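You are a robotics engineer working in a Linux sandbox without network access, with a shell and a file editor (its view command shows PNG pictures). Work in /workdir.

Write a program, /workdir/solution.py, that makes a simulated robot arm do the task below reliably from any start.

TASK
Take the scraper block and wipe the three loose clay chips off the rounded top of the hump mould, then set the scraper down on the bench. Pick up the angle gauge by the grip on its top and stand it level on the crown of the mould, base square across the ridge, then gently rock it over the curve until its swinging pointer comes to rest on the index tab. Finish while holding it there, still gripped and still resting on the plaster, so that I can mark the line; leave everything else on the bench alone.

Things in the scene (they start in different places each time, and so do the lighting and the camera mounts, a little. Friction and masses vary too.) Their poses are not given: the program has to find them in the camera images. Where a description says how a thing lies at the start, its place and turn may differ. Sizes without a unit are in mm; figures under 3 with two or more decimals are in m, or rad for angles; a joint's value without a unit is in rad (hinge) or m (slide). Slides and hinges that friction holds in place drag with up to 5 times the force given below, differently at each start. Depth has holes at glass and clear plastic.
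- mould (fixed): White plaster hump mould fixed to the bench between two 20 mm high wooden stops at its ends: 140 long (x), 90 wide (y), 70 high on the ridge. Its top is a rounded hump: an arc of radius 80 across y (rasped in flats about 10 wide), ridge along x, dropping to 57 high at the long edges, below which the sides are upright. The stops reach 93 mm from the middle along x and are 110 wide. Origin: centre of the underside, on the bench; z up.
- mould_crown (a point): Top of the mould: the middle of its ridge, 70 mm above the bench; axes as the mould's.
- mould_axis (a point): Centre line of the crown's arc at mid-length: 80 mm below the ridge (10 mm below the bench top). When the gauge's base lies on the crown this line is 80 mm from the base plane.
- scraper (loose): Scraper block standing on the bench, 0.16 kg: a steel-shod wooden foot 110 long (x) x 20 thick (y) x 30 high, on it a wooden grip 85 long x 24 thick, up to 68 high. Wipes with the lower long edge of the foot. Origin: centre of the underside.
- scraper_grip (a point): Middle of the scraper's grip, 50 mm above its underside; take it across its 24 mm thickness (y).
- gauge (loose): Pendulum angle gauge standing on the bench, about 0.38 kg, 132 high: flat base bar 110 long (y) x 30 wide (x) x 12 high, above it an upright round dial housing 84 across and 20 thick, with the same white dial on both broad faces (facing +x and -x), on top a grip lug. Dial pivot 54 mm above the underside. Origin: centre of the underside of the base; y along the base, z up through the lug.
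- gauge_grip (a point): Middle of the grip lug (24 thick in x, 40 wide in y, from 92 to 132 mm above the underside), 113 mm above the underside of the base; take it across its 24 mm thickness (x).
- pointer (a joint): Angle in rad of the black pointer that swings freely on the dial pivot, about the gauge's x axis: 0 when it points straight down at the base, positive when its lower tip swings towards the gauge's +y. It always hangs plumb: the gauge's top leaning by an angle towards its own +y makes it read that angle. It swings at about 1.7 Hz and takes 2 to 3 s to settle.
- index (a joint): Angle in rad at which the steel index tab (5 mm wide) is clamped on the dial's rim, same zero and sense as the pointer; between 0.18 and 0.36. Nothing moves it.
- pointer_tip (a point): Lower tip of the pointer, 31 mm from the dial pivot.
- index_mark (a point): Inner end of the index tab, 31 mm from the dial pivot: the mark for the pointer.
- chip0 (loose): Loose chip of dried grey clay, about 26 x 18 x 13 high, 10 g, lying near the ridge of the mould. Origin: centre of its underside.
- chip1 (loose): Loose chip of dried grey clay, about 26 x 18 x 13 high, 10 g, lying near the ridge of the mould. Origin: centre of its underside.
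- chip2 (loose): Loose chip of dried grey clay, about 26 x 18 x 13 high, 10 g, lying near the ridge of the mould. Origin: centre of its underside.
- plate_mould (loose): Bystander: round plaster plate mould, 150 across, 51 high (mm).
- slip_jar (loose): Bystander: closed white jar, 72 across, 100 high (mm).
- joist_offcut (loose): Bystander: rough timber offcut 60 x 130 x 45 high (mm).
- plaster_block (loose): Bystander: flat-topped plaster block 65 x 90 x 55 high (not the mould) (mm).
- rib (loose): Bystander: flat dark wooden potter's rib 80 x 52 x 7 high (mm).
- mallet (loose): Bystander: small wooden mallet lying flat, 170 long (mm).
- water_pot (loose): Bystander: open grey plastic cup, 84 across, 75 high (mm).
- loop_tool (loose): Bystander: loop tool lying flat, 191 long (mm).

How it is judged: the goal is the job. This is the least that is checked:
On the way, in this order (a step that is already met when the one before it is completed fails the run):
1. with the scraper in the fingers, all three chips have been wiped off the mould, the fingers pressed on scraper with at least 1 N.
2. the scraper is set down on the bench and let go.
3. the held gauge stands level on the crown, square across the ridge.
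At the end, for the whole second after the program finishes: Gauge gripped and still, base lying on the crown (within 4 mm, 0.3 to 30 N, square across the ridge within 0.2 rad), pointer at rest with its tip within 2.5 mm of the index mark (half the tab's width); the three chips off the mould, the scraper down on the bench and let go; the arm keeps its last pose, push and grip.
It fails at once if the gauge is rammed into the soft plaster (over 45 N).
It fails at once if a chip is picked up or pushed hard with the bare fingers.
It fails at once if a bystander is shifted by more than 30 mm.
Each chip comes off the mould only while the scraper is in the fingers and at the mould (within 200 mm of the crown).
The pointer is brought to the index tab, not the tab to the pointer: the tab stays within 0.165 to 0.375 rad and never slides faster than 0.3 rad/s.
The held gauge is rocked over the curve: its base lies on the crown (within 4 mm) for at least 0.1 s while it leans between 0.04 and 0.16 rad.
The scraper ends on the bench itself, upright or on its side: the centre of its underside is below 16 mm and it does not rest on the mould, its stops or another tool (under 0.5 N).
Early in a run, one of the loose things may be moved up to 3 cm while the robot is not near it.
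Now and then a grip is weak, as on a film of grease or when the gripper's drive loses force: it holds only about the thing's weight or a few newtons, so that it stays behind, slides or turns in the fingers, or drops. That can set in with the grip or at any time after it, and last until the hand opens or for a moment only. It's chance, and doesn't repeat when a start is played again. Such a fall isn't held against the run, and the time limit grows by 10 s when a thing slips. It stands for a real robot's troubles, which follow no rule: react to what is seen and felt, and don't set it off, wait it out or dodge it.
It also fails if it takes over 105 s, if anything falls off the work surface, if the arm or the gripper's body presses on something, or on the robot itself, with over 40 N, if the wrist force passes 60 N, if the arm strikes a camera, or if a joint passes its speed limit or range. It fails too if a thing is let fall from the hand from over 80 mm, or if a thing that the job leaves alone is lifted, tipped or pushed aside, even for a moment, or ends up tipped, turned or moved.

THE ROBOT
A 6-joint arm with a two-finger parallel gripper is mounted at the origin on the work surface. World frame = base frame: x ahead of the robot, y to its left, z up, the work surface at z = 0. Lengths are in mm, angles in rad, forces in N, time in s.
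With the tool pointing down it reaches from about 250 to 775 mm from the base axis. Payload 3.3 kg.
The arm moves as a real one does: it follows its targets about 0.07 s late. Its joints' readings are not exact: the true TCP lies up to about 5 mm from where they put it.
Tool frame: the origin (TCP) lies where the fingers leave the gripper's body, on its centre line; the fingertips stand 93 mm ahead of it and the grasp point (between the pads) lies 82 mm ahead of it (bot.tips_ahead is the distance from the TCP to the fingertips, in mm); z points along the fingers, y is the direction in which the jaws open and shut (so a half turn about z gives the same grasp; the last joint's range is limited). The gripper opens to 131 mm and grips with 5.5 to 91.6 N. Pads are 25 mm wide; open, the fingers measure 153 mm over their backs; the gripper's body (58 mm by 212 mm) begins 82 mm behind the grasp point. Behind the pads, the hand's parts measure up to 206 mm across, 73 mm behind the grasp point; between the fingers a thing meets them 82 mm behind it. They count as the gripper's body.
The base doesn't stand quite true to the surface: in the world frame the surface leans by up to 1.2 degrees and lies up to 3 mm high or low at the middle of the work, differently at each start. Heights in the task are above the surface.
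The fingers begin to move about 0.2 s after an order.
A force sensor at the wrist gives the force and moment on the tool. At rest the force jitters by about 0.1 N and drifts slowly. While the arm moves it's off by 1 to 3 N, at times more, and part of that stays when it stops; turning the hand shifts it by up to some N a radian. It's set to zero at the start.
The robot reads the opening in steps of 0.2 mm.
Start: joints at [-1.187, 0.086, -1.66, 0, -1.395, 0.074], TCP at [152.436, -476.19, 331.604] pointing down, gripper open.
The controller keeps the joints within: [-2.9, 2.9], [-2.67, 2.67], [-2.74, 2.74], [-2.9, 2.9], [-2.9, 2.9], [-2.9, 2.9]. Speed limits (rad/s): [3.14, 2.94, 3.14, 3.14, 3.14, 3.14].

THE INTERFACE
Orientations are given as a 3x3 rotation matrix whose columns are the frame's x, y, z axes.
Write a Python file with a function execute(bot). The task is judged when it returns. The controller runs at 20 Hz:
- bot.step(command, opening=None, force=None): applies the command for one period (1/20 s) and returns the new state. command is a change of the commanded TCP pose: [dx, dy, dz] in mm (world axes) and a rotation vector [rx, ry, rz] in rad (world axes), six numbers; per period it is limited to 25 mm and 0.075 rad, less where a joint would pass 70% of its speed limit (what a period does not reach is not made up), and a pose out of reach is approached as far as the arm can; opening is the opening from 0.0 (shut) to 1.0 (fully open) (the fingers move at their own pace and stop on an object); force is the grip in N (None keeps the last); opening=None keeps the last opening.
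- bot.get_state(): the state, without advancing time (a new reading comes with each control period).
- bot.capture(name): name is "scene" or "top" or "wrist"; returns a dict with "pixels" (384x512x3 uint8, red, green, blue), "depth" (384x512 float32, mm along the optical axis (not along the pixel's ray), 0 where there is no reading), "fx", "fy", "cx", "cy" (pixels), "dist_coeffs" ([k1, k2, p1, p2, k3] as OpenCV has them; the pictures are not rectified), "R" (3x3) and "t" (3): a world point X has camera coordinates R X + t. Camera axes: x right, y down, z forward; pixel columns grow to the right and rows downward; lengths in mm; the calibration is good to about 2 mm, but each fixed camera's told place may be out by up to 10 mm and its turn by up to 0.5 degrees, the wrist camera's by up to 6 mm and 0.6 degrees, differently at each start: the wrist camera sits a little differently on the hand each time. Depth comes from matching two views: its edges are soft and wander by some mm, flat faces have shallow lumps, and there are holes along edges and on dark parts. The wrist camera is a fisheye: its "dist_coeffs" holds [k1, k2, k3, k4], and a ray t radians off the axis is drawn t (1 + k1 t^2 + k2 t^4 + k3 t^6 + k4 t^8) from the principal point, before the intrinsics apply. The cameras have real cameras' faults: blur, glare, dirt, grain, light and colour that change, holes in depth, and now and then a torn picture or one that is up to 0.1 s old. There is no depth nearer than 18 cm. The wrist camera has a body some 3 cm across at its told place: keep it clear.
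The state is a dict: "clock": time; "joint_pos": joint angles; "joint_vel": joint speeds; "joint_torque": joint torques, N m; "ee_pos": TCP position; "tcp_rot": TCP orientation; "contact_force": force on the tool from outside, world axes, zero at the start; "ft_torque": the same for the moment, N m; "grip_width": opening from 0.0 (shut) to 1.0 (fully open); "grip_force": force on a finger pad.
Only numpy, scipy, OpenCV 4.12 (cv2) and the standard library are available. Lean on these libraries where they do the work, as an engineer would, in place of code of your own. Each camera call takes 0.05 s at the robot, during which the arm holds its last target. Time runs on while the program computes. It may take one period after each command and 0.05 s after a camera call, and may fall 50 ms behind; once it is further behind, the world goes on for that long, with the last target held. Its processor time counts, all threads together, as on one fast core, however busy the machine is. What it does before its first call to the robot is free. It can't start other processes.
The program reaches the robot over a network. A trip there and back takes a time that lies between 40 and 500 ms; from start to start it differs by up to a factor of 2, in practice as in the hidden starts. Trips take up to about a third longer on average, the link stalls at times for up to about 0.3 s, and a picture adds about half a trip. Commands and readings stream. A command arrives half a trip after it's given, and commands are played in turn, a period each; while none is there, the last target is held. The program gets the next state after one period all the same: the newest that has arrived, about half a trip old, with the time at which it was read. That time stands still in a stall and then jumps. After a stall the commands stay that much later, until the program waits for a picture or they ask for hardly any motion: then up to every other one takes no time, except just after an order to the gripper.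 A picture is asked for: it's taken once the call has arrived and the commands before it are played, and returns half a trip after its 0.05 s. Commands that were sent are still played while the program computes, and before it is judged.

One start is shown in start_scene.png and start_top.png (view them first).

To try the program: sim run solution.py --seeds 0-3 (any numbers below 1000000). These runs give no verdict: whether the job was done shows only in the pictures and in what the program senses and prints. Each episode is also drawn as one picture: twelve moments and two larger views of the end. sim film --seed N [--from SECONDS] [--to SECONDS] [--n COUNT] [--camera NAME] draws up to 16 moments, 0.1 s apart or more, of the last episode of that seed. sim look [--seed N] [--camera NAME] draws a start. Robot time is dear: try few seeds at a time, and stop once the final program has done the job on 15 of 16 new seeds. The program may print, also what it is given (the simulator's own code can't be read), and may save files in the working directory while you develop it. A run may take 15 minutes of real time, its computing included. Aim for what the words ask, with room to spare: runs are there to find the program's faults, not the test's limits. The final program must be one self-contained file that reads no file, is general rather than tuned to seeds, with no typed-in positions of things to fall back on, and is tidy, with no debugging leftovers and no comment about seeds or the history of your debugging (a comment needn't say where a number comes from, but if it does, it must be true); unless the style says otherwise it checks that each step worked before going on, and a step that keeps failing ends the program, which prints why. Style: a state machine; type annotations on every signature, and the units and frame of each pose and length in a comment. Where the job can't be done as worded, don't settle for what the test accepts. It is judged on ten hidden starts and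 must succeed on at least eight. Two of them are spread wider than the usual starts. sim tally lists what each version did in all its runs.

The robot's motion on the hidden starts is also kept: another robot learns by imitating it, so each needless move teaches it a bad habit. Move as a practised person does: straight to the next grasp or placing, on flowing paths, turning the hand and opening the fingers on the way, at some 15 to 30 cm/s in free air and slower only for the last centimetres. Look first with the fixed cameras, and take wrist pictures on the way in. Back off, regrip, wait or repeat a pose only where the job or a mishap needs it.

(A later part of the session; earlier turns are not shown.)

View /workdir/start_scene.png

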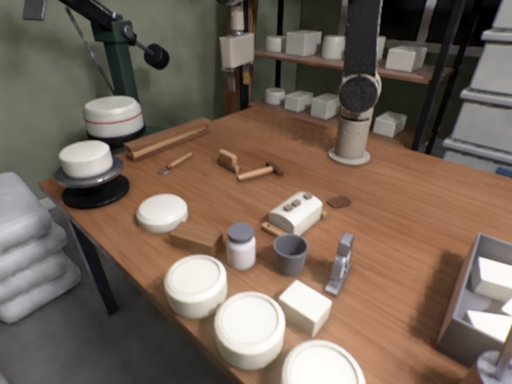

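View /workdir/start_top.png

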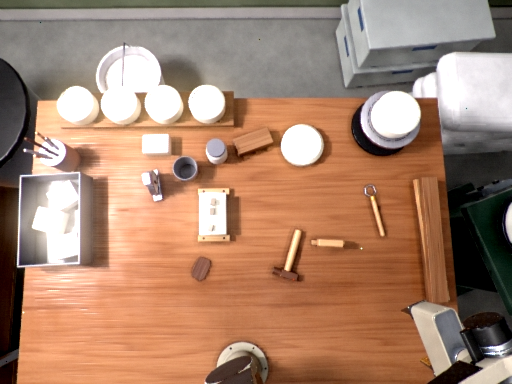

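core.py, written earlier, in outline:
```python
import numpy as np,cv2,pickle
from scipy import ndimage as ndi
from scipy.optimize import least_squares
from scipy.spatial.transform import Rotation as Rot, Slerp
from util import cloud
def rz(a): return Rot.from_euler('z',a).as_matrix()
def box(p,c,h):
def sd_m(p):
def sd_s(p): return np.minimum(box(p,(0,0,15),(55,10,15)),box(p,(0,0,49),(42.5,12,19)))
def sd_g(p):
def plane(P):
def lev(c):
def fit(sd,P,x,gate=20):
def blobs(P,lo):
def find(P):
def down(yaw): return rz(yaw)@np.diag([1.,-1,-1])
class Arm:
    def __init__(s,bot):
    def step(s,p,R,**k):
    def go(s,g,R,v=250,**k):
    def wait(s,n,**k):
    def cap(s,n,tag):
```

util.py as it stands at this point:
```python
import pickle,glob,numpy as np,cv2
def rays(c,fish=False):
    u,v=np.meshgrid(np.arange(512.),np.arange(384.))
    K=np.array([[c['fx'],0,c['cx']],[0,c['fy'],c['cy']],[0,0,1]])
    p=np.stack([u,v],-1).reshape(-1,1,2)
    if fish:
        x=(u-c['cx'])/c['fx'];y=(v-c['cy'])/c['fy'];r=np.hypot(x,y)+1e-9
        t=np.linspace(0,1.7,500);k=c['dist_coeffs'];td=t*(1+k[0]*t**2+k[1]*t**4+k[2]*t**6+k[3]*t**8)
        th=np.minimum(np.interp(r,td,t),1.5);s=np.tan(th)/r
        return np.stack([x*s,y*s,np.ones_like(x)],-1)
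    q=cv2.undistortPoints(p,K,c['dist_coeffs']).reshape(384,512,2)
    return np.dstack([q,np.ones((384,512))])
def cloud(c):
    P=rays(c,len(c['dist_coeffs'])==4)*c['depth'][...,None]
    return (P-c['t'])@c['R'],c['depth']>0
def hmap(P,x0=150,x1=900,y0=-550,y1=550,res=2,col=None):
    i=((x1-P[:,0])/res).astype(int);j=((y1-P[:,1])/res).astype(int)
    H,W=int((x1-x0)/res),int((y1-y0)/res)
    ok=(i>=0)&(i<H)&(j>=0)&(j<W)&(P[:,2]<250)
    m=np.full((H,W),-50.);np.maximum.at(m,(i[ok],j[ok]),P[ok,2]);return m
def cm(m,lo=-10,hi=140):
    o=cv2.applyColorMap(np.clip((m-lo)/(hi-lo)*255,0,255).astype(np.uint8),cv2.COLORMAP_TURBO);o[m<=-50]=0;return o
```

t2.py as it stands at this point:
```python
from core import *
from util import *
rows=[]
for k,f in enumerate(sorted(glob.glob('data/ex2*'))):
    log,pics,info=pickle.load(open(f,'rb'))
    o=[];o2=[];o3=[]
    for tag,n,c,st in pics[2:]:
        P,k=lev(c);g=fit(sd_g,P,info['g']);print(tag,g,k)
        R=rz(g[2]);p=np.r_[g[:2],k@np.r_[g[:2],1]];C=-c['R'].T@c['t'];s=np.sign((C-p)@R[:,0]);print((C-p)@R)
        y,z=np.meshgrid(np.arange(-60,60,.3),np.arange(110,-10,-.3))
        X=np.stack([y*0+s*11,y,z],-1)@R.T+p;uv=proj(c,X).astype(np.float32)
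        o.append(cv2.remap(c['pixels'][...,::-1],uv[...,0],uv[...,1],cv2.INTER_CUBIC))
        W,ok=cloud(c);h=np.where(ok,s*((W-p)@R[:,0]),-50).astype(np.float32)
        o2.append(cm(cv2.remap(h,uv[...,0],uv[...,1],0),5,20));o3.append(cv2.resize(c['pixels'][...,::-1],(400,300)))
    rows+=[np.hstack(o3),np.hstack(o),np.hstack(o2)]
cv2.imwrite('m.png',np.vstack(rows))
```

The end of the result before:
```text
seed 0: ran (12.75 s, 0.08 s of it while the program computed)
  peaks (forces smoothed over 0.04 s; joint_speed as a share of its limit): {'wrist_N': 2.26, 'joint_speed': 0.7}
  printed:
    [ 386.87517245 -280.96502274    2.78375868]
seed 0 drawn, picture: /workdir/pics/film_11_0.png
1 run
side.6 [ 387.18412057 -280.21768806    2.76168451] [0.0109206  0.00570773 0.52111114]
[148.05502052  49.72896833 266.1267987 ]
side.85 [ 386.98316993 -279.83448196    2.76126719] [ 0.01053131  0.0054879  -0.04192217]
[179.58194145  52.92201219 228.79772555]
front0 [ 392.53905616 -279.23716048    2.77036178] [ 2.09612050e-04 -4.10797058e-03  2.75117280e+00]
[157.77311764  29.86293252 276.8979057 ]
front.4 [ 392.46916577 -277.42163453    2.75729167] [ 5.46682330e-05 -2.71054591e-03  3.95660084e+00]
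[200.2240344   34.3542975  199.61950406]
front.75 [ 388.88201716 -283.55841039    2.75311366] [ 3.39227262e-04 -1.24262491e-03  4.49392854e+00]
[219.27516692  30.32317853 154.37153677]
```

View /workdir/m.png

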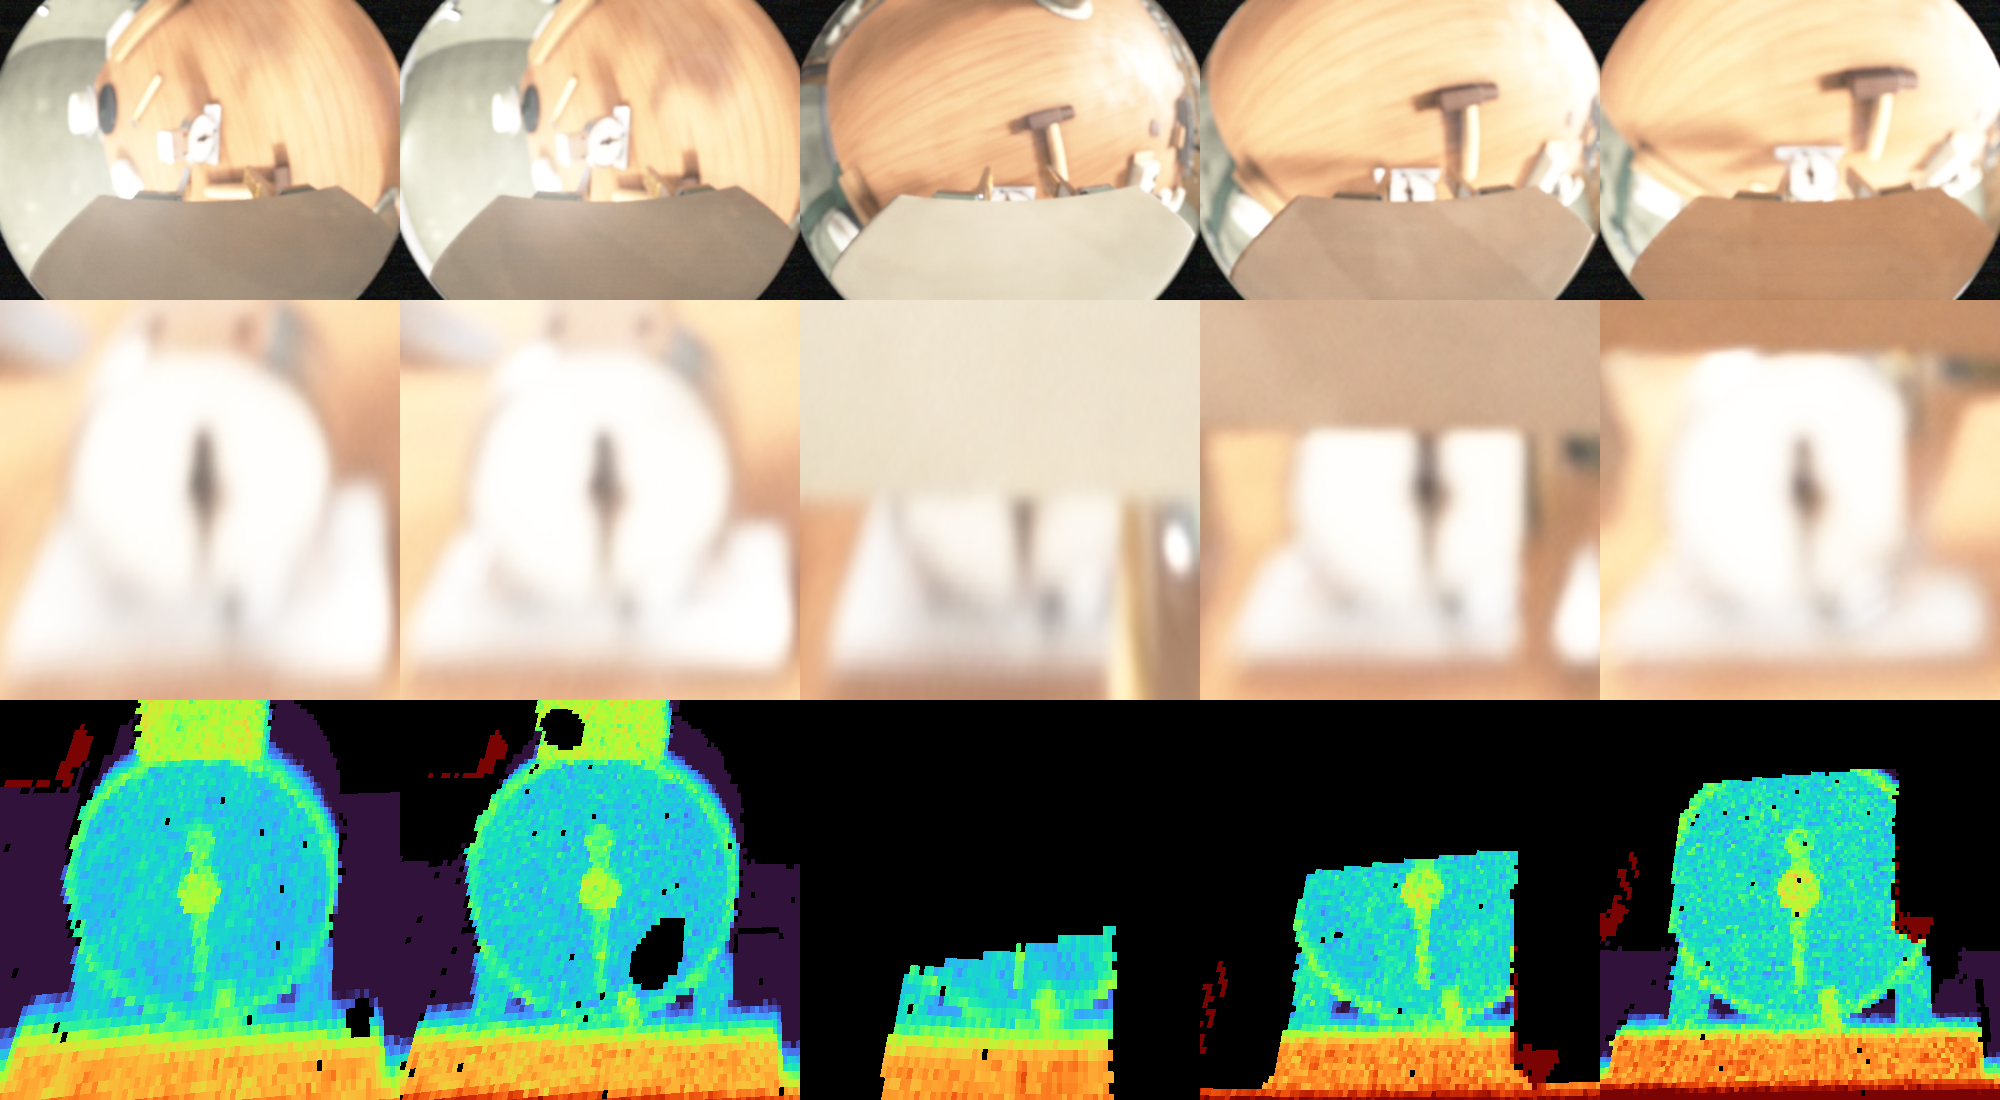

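```bash
cd /workdir; cat > t2.py <<'E'
from core import *
from util import *
from scipy.interpolate import griddata
rows=[]
for k,f in enumerate(sorted(glob.glob('data/ex[12]*'))):
    log,pics,info=pickle.load(open(f,'rb'))
    o2=[]
    for tag,n,c,st in pics[3:7] if 'ex1' in f else pics[2:6]:
        P,k=lev(c);g=fit(sd_g,P,info['g'])
        R=rz(g[2]);p=np.r_[g[:2],k@np.r_[g[:2],1]];C=-c['R'].T@c['t'];s=np.sign((C-p)@R[:,0]);print(tag,(C-p)@R)
        y,z=np.meshgrid(np.arange(-60,60,.25),np.arange(110,-10,-.25))
        X=np.stack([y*0+s*11,y,z],-1)@R.T+p;uv=proj(c,X).astype(np.float32)
        W,ok=cloud(c);h=np.where(ok,s*((W-p)@R[:,0]),-50).astype(np.float32)
        o2.append(cm(cv2.remap(h,uv[...,0],uv[...,1],0),7,16))
    rows+=[np.hstack(o2)]
cv2.imwrite('m.png',np.vstack(rows))
E
python3 t2.py
```

View /workdir/m.png

```text
g_80_170 [ 57.14533576  76.16522937 341.82539933]
g_150_160 [127.87708908  78.80166343 332.83035617]
g_150_110 [127.34092892  79.08412241 280.94385235]
g_tilt [128.27919069  77.80859488 315.28489003]
g_80_170 [-104.77229623   72.49376714  343.67941351]
g_150_160 [-173.60690563   72.3301148   333.49907098]
g_150_110 [-173.83695906   70.63588276  280.17913525]
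g_tilt [-162.16319412   72.86137519  292.91972416]
side.6 [148.05502052  49.72896833 266.1267987 ]
side.85 [179.58194145  52.92201219 228.79772555]
front0 [157.77311764  29.86293252 276.8979057 ]
front.4 [200.2240344   34.3542975  199.61950406]
```

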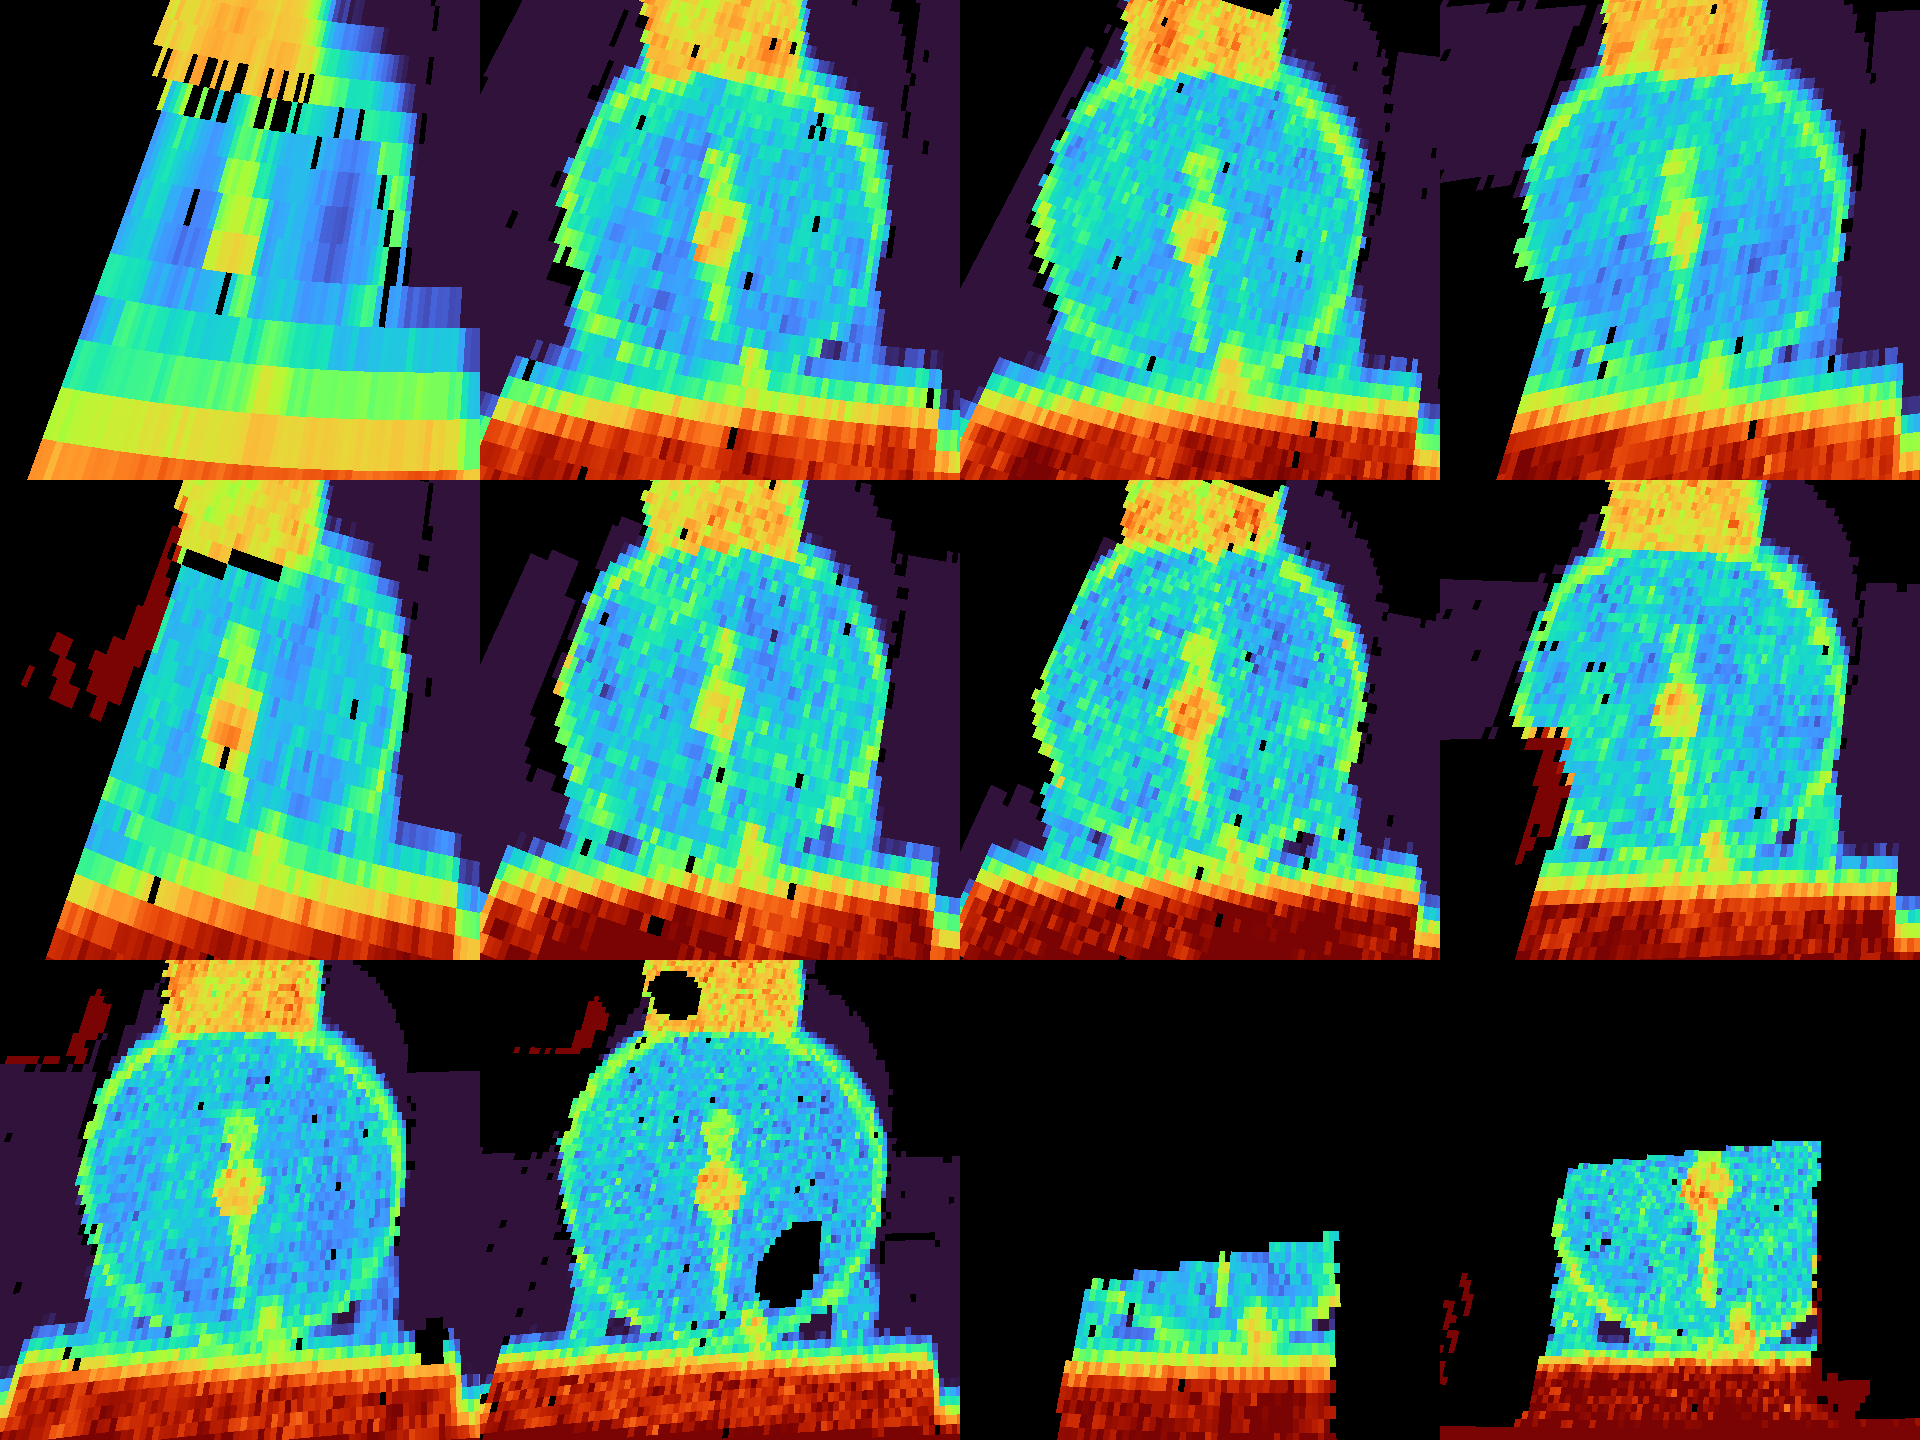

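```bash
cd /workdir; cat > t3.py <<'E'
from core import *
from util import *
S=[]
for f in sorted(glob.glob('data/cap*')):
    d=pickle.load(open(f,'rb'));S.append((d['wrist'][0],d['state']))
for f in sorted(glob.glob('data/ex1*')):
    log,pics,info=pickle.load(open(f,'rb'));S+=[p[2:] for p in pics[2:4]]
rows=[]
for c,st in S:
    W,ok=cloud(c);T=(W[ok]-st['ee_pos'])@st['tcp_rot'];w=st['grip_width']*65.5
    T=T[(T[:,2]<110)&(abs(T[:,0])<30)&(abs(abs(T[:,1])-w)<25)]
    o=[];txt=[]
    for s in(-1,1):
        Q=T[T[:,1]*s>0].copy();Q[:,1]-=s*w
        for a in(0,1):
            im=np.zeros((150,200,3),np.uint8);cv2.line(im,(100,0),(100,150),(90,90,90));cv2.line(im,(0,int((93-70)*4)),(200,int(23*4)),(90,90,90))
            for q in Q: cv2.circle(im,(int(100+q[a]*4),int((q[2]-70)*4)),1,(0,255,0))
            o.append(im)
        txt.append((len(Q),np.percentile(Q,[10,50,90],axis=0).T.round(1).tolist()) if len(Q) else None)
    print(txt);rows.append(np.hstack(o))
cv2.imwrite('m.png',np.hstack([np.vstack(rows[:6]),np.vstack(rows[6:])]))
E
python3 t3.py
```

View /workdir/m.png

```text
[(103, [[-12.4, 1.9, 9.1], [-4.2, 0.6, 1.4], [77.5, 83.0, 92.4]]), (162, [[-11.0, -0.3, 8.9], [0.8, 1.8, 4.6], [76.9, 83.4, 88.5]])]
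[(73, [[-7.9, 5.7, 12.3], [-5.4, -0.8, -0.0], [78.7, 82.6, 89.8]]), (126, [[-7.5, 2.5, 11.5], [-0.7, 0.3, 2.0], [77.8, 82.4, 87.5]])]
[(118, [[-11.7, -0.9, 7.8], [-4.9, 0.1, 0.9], [77.8, 83.5, 92.5]]), (175, [[-12.8, -2.1, 7.6], [0.5, 1.3, 3.7], [77.3, 83.4, 89.9]])]
[(111, [[-10.6, 2.0, 9.9], [-9.5, -4.8, -4.1], [77.7, 82.9, 89.9]]), (155, [[-9.7, 0.1, 9.8], [-4.6, -3.8, -1.3], [77.2, 83.5, 88.5]])]
[(133, [[-6.7, 5.2, 13.1], [-6.3, -0.9, -0.0], [79.6, 85.9, 95.3]]), (197, [[-5.4, 5.2, 13.6], [-0.7, 0.0, 3.2], [79.1, 85.9, 93.3]])]
[(97, [[-8.8, 1.7, 11.7], [-7.2, -2.1, -1.7], [78.9, 82.3, 88.6]]), (137, [[-8.4, 1.4, 10.8], [-2.1, -1.3, -0.3], [77.4, 82.8, 88.0]])]
[(109, [[-3.2, 9.1, 16.8], [-3.2, 0.8, 1.3], [79.5, 84.2, 91.1]]), (164, [[-3.6, 4.3, 15.3], [0.9, 1.8, 3.7], [79.1, 85.6, 91.7]])]
[(70, [[-9.1, 3.7, 11.8], [-4.2, 0.7, 1.5], [78.5, 82.0, 91.0]]), (116, [[-8.5, 0.2, 11.4], [1.4, 2.3, 4.5], [77.8, 82.9, 87.1]])]
[(43, [[-0.2, 8.2, 9.2], [-5.0, -1.8, 1.6], [79.5, 82.9, 95.0]]), (69, [[-1.2, 7.5, 9.5], [1.2, 2.2, 7.4], [78.8, 83.3, 88.5]])]
[(46, [[2.1, 8.6, 9.1], [-6.0, -2.4, 1.1], [79.2, 82.9, 88.4]]), (72, [[-1.3, 6.7, 9.3], [0.8, 2.2, 7.7], [79.4, 83.7, 90.3]])]
[(31, [[6.0, 11.2, 12.0], [-5.1, -3.0, 1.0], [80.2, 83.0, 95.8]]), (44, [[3.3, 10.3, 11.8], [1.3, 2.6, 8.5], [80.2, 83.5, 88.7]])]
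[(29, [[6.9, 10.9, 12.1], [-4.8, -1.4, 1.3], [80.0, 82.9, 89.8]]), (51, [[2.5, 9.9, 11.8], [1.2, 2.3, 7.1], [80.2, 83.4, 87.0]])]
```

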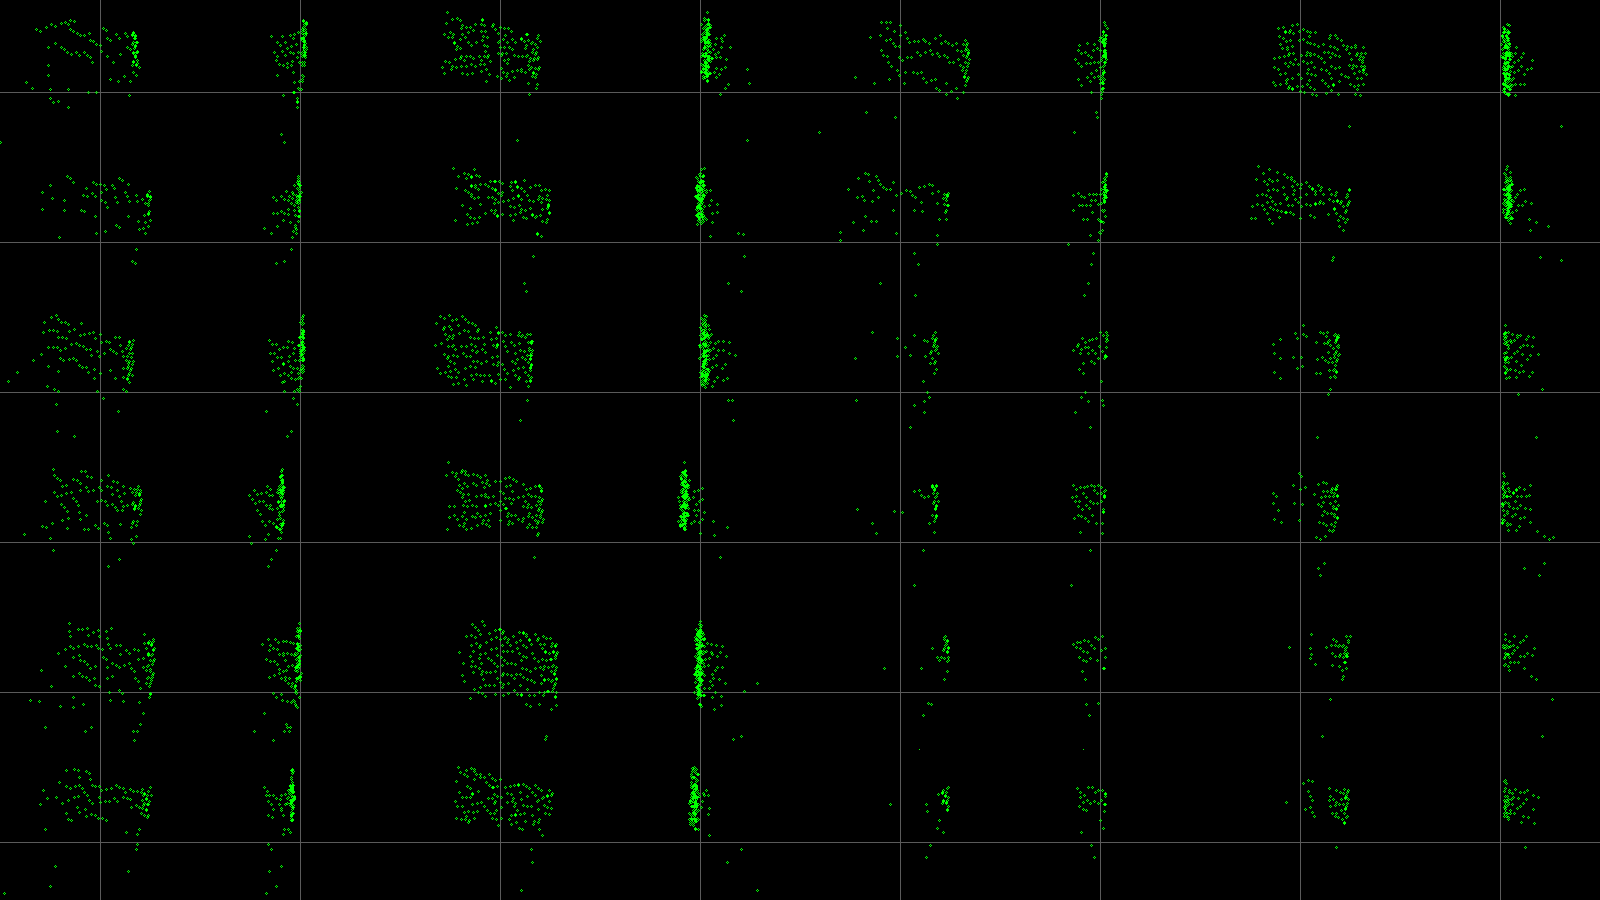

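```bash
cd /workdir; cat > t4.py <<'E'
from core import *
from util import *
f=sorted(glob.glob('data/ex1*'))[0]
log,pics,info=pickle.load(open(f,'rb'))
for i,(p,R,s) in enumerate(log):
    if i<22 or 14.0<s['clock']<18.5 and i%2==0 or i%15==0: print(round(s['clock'],2),p.round(1),(s['ee_pos']-p).round(1),s['contact_force'].round(1),s['ft_torque'].round(2),round(s['grip_width']*131,1),round(s['grip_force'],1))
for f in sorted(glob.glob('data/cap*')):
    d=pickle.load(open(f,'rb'));P,k=lev(d['top'][0]);m,s,g=find(P);Q=(P-[m[0],m[1],0])@rz(m[2]);Q=Q[(sd_m(Q)>7)&(abs(Q[:,0])<70)&(abs(Q[:,1])<30)&(Q[:,2]>60)]
    print(m.round(2),np.percentile(Q[:,:2],[2,98],axis=0).T.round().tolist(),np.hypot(*(s-m)[:2]).round(),np.hypot(*(g-m)[:2]).round())
E
python3 t4.py
```

View /workdir/pics/film_9_0.png

```text
0.0 [ 152.4 -476.1  331.2] [0. 0. 0.] [0. 0. 0.] [-0. -0.  0.] 131.0 0.0
0.03 [ 152.4 -476.1  331.2] [-0. -0.  0.] [ 0.1  0.  -0. ] [-0.01 -0.   -0.01] 131.0 0.0
0.08 [ 152.4 -476.1  331.2] [-0.  0. -0.] [-0.  -0.1  0. ] [-0.   -0.01  0.  ] 131.0 0.0
0.38 [ 152.4 -476.1  331.2] [ 0.  0. -0.] [ 0.  -0.1 -0.1] [-0.  0. -0.] 131.0 0.0
0.42 [ 152.4 -476.1  331.2] [ 0.  0. -0.] [-0. -0.  0.] [-0.01  0.    0.  ] 131.0 0.0
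0.47 [ 152.4 -476.1  331.2] [-0.  0. -0.] [-0.  -0.1 -0.1] [-0.  0. -0.] 131.0 0.0
0.78 [ 152.8 -475.8  331.2] [-0.4 -0.3  0. ] [-0.  -0.1 -0.1] [ 0.   -0.01  0.  ] 131.0 0.0
0.82 [ 153.9 -474.8  331.1] [-1.5 -1.2  0.1] [-0.  -0.  -0.1] [-0.  0.  0.] 131.0 0.0
0.88 [ 155.7 -473.3  331. ] [-3.3 -2.7  0.2] [ 0.  0. -0.] [-0.    0.   -0.01] 131.0 0.0
0.93 [ 158.3 -471.3  330.8] [-5.9 -4.8  0.4] [-0.  -0.  -0.2] [-0.    0.01  0.01] 131.0 0.0
0.97 [ 161.6 -468.6  330.6] [-9.1 -7.4  0.6] [-0.7 -0.2 -0.1] [-0.02  0.04  0.01] 131.0 0.0
1.02 [ 165.6 -465.4  330.4] [-12.2 -10.3   0.8] [ 0.3 -0.1 -0.1] [-0.03  0.04  0.01] 131.0 0.0
1.07 [ 170.2 -461.6  330.1] [-15.  -12.8   0.9] [-0.7 -0.2  0.1] [-0.06  0.05  0.  ] 130.1 0.0
1.12 [ 175.5 -457.3  329.8] [-17.7 -14.8   1. ] [-0.6 -0.1 -0.2] [-0.05  0.04  0.01] 123.0 0.0
1.18 [ 181.3 -452.6  329.4] [-20.2 -16.5   1.1] [-0.4 -0.6 -0.1] [-0.02  0.03 -0.  ] 113.1 0.0
1.23 [ 187.8 -447.3  329. ] [-22.6 -18.1   1.2] [-0.1 -0.3 -0.3] [-0.04  0.03  0.  ] 101.8 0.0
1.27 [ 194.7 -441.7  328.6] [-24.8 -19.8   1.4] [-0.9 -0.3  0.2] [-0.03  0.03  0.01] 90.5 0.0
1.32 [ 202.2 -435.6  328.1] [-26.9 -21.6   1.7] [-1.1 -0.2 -0.2] [-0.03  0.03  0.  ] 78.7 0.0
1.38 [ 210.1 -429.2  327.6] [-27.8 -22.3   1.8] [ 0.2  1.1 -0.3] [-0.01  0.03  0.01] 69.5 0.0
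1.43 [ 218.4 -422.5  327.1] [-30.6 -24.6   1.9] [-0.1 -0.5 -1.2] [-0.03  0.02  0.01] 67.2 0.0
1.48 [ 227.  -415.5  326.6] [-32.2 -25.9   2.1] [-0.4  0.1  0.1] [-0.02  0.03  0.01] 66.0 0.0
1.52 [ 235.9 -408.3  326. ] [-33.6 -27.    2.2] [-0.7  0.3  0.3] [-0.03  0.02  0.  ] 65.8 0.0
1.98 [ 319.4 -340.5  320.8] [-36.4 -29.2   2.6] [ 0.4 -0.8 -0.1] [ 0.   -0.03  0.01] 65.5 0.0
2.73 [ 394.  -279.9  316.2] [-7.8 -3.2  0.6] [ 1.2  0.2 -1.1] [ 0.   -0.05 -0.  ] 65.5 0.0
3.73 [ 316.3 -254.   258.7] [29.5 -8.4 19.7] [-0.4 -0.4 -0.3] [-0. -0.  0.] 65.5 0.0
4.72 [ 246.8 -227.7  245.7] [23.3 -9.3  3.7] [-0.1 -0.7 -0.2] [0.01 0.02 0.01] 65.5 0.0
5.72 [ 246.8 -227.7  195.7] [-0.1 -0.4  5.4] [ 1.3 -1.2 -0.7] [-0.   -0.04  0.01] 65.5 0.0
6.71 [ 293.9 -245.7  252.8] [ 0.7 -1.6  4.7] [ 2.3 -0.5  1.1] [-0.04 -0.14  0.01] 65.5 0.0
7.46 [ 297.  -246.8  231.4] [-0.2  2.   1.2] [ 0.5  0.4 -0.1] [0.24 0.63 0.01] 65.5 0.0
8.45 [ 370.9 -275.   247.2] [-29.2   9.1  -5. ] [-0.3 -0.4  0.6] [0.14 0.33 0.01] 65.5 0.0
9.45 [ 386.9 -281.   231.8] [-0.7  0.2 17.2] [ 0.3 -0.2  0.9] [ 0.01  0.   -0.01] 65.5 0.0
10.44 [ 386.7 -280.8  198.7] [-0.2  0.  -0.1] [ 1.  -0.   0.2] [-0.   -0.05  0.  ] 65.5 0.0
11.19 [ 386.7 -280.8  198.7] [-0.1 -0.1 -0.1] [ 1.3 -0.  -0.7] [-0.01 -0.12  0.  ] 24.0 39.5
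12.18 [ 386.7 -280.8  205.9] [-0.2 -0.1 -7.3] [ 1.4 -0.  -0.8] [-0.02 -0.13 -0.  ] 24.0 39.5
12.94 [ 386.7 -280.8  299.8] [  0.2  -0.3 -21.3] [ 0.8 -0.7 -3.5] [ 0.   -0.03  0.  ] 23.8 39.5
13.68 [ 386.7 -280.8  315.7] [ 0.1 -0.3  0.7] [ 0.2 -0.  -3.6] [ 0.02 -0.01  0.  ] 23.8 39.5
14.08 [ 386.7 -280.8  315.7] [ 0.1 -0.3  0.7] [ 0.2 -0.1 -3.6] [ 0.02 -0.01  0.  ] 23.8 39.5
14.19 [ 386.7 -280.8  315.7] [ 0.1 -0.3  0.7] [ 0.2 -0.1 -3.6] [ 0.01 -0.01 -0.  ] 23.8 39.5
14.53 [ 387.3 -279.3  315.7] [-0.5 -1.7  0.7] [ 0.1 -0.1 -3.5] [ 0.02 -0.02  0.  ] 23.8 39.5
14.62 [ 389.2 -275.1  315.7] [-2.4 -6.   0.7] [ 0.  -0.4 -3.7] [-0.01  0.01  0.  ] 23.8 39.5
14.72 [ 392.3 -268.   315.7] [ -4.6 -11.8   0.7] [ 0.  -1.  -3.9] [-0.05  0.02  0.  ] 23.8 39.5
14.82 [ 396.5 -258.3  315.6] [ -6.3 -17.4   1.3] [ 0.2 -0.9 -3.2] [-0.07 -0.04  0.  ] 23.8 39.5
14.93 [ 401.9 -246.   315.6] [ -8.7 -22.1   1.2] [ 0.5 -1.5 -4.1] [-0.05 -0.01  0.  ] 23.8 39.5
15.03 [ 408.3 -231.5  315.5] [-10.7 -25.3   0.8] [ 0.2 -1.3 -3.6] [-0.06 -0.    0.  ] 23.8 39.5
15.12 [ 415.6 -214.8  315.5] [-13.2 -30.3   0.8] [-0.2 -0.4 -3.6] [-0.04 -0.    0.  ] 23.8 39.5
15.23 [ 423.6 -196.3  315.4] [-14.3 -32.6   0.8] [ 1.1 -0.3 -4.1] [-0.03 -0.02  0.01] 23.8 39.5
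15.32 [ 432.4 -176.3  315.3] [-16.3 -37.2   0.9] [-0.4 -0.3 -4.3] [-0.03 -0.02  0.  ] 23.8 39.5
15.43 [ 441.7 -155.1  315.3] [-17.6 -39.8   0.9] [ 1.8 -0.6 -3.2] [-0.03 -0.04  0.01] 23.8 39.5
15.53 [ 451.4 -133.   315.2] [-18. -40.   1.] [ 0.3 -1.1 -3.9] [-0.03 -0.05  0.  ] 23.8 39.5
15.62 [ 461.3 -110.3  315.1] [-20.5 -42.8   1.1] [ 2.3 -0.4 -3.2] [-0.01 -0.05  0.  ] 23.8 39.5
15.68 [466.3 -98.9 315.1] [-21.5 -43.1   1. ] [ 1.5 -0.5 -3.8] [ 0.02 -0.    0.01] 23.8 39.5
15.72 [471.3 -87.5 315. ] [-22.1 -43.3   1. ] [ 1.6 -0.4 -3.3] [ 0.01 -0.01  0.01] 23.8 39.5
15.83 [481.2 -64.8 315. ] [-21.3 -41.5   1.2] [ 1.3 -0.1 -3.3] [-0.01 -0.02  0.  ] 23.8 39.5
15.93 [490.9 -42.7 314.9] [-21.7 -42.8   1.3] [ 1.5  0.1 -4.8] [ 0.03 -0.04  0.01] 23.8 39.5
16.02 [500.2 -21.5 314.8] [-21.  -41.4   1.3] [ 1.1 -1.3 -3.5] [ 0.01 -0.05  0.01] 23.8 39.5
16.12 [509.   -1.5 314.7] [-19.9 -39.4   1.3] [ 1.1 -0.3 -4. ] [ 0.04 -0.03  0.01] 23.8 39.5
16.23 [517.1  17.  314.7] [-18.  -35.    1.3] [ 0.7 -0.5 -4.1] [ 0.04 -0.03 -0.  ] 23.8 39.5
16.32 [524.4  33.7 314.6] [-17.3 -33.5   1.3] [ 1.3 -0.3 -3.5] [ 0.04 -0.04  0.  ] 23.8 39.5
16.43 [530.7  48.2 314.6] [-15.6 -29.7   1.3] [-0.1 -1.2 -3.5] [ 0.06 -0.06 -0.  ] 23.8 39.5
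16.52 [536.1  60.5 314.5] [-13.6 -25.4   1.3] [ 0.4  0.5 -3.3] [ 0.05 -0.02 -0.  ] 23.8 39.5
16.62 [540.4  70.2 314.5] [-10.7 -20.8   1.2] [ 0.6  0.2 -4.1] [ 0.05 -0.04  0.  ] 23.8 39.5
16.73 [543.5  77.2 314.5] [ -7.7 -15.8   0.8] [ 1.   0.9 -3.8] [ 0.08 -0.07  0.  ] 23.8 39.5
16.83 [545.3  81.5 314.5] [ -4.7 -10.    0.4] [ 1.1  0.4 -3.4] [ 0.07 -0.07  0.  ] 23.8 39.5
16.93 [546.   83.  314.5] [-2.3 -4.9  0.2] [ 1.4 -0.6 -3.9] [ 0.06 -0.06 -0.  ] 23.8 39.5
17.02 [546.   83.  314.5] [-0.6 -1.3  0.2] [ 0.7  0.1 -2.9] [ 0.08 -0.07  0.01] 23.8 39.5
17.38 [546.   83.  314.5] [-0.  -0.1  0.3] [ 0.7 -0.3 -3.3] [ 0.02 -0.04  0.01] 23.8 39.5
17.43 [546.   83.  314.5] [-0.  -0.1  0.3] [ 0.7 -0.3 -3.4] [ 0.01 -0.04 -0.  ] 23.8 39.5
17.48 [546.   83.  314.5] [-0.  -0.1  0.3] [ 0.6 -0.1 -3.3] [ 0.01 -0.03  0.  ] 23.8 39.5
17.82 [546.   83.  314.5] [-0.  -0.1  0.3] [ 0.7 -0.3 -3.4] [ 0.01 -0.03 -0.  ] 23.8 39.5
18.17 [545.8  82.6 314.5] [0.1 0.3 0.3] [ 0.7 -0.2 -3.3] [ 0.01 -0.04  0.01] 23.8 39.5
18.27 [544.5  79.7 314.5] [1.4 3.1 0.3] [ 0.6 -0.2 -3.4] [ 0.02 -0.03 -0.  ] 23.8 39.5
18.37 [542.1  74.1 314.5] [3.9 8.8 0.3] [ 0.6 -0.3 -3.3] [ 0.02 -0.03 -0.  ] 23.8 39.5
18.47 [538.4  65.6 314.5] [ 7.3 15.9  0.3] [ 1.6  0.7 -3.5] [ 0.13 -0.13  0.  ] 23.8 39.5
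18.67 [527.7  41.2 314.6] [10.  24.7 -0.1] [ 0.5 -0.1 -4.4] [ 0.07 -0.01  0.  ] 23.8 39.5
19.42 [ 461.3 -110.3  315.1] [18.7 43.7  0.6] [ 0.7  0.  -4.1] [ 0.03 -0.05 -0.  ] 23.8 39.5
20.17 [ 399.1 -252.5  315.6] [ 9.7 28.3  0.6] [ 0.6 -1.4 -3.2] [-0.03 -0.    0.01] 23.8 39.5
20.92 [ 386.7 -280.8  308. ] [-0.  -0.3  7.8] [ 0.1  0.  -3.7] [0.06 0.02 0.01] 23.8 39.5
21.67 [ 386.7 -280.8  244.4] [-0.  -0.2 18.8] [ 0.8  0.3 -4. ] [ 0.01 -0.03  0.  ] 23.8 39.5
22.42 [ 386.7 -280.8  206.7] [-0.1 -0.2  2. ] [ 0.6 -0.  -3.9] [ 0.02 -0.03  0.01] 23.8 39.5
23.17 [ 386.7 -280.8  205.1] [ 0.2 -0.4  1.7] [ 0.7 -0.3 -3.5] [ 0.01 -0.04 -0.  ] 23.8 39.5
23.92 [ 386.7 -280.8  202.1] [-0.  -0.2  1.2] [ 0.7 -0.6 -3.7] [ 0.   -0.03  0.  ] 23.8 39.5
24.67 [ 386.7 -280.8  199.1] [-0.  -0.2  1.2] [ 0.5 -0.1 -3.3] [ 0.01 -0.03 -0.  ] 23.8 39.5
25.43 [ 386.7 -280.8  196.3] [ 0.4 -0.2  2.2] [-0.5  2.4 13.1] [ 0.55  0.73 -0.03] 23.8 39.5
[545.44  82.57   2.83] [[-54.0, 48.0], [-16.0, 18.0]] 319.0 394.0
[5.3401e+02 7.6350e+01 7.0000e-02] [[-58.0, 55.0], [-15.0, 7.0]] 344.0 443.0
[ 598.23 -140.13    2.9 ] [[-53.0, 52.0], [-11.0, 7.0]] 141.0 442.0
[6.3012e+02 4.9470e+01 2.7000e-01] [[-53.0, 51.0], [-18.0, 11.0]] 344.0 163.0
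[ 570.54 -100.48    2.9 ] [[-53.0, 51.0], [-14.0, 7.0]] 224.0 450.0
[501.85 134.57   2.99] [[-46.0, 58.0], [-13.0, 10.0]] 197.0 377.0
[635.69   7.34   3.  ] [[-50.0, 55.0], [-15.0, 12.0]] 211.0 221.0
[549.99  64.24   3.07] [[-46.0, 48.0], [-22.0, 10.0]] 301.0 376.0
```

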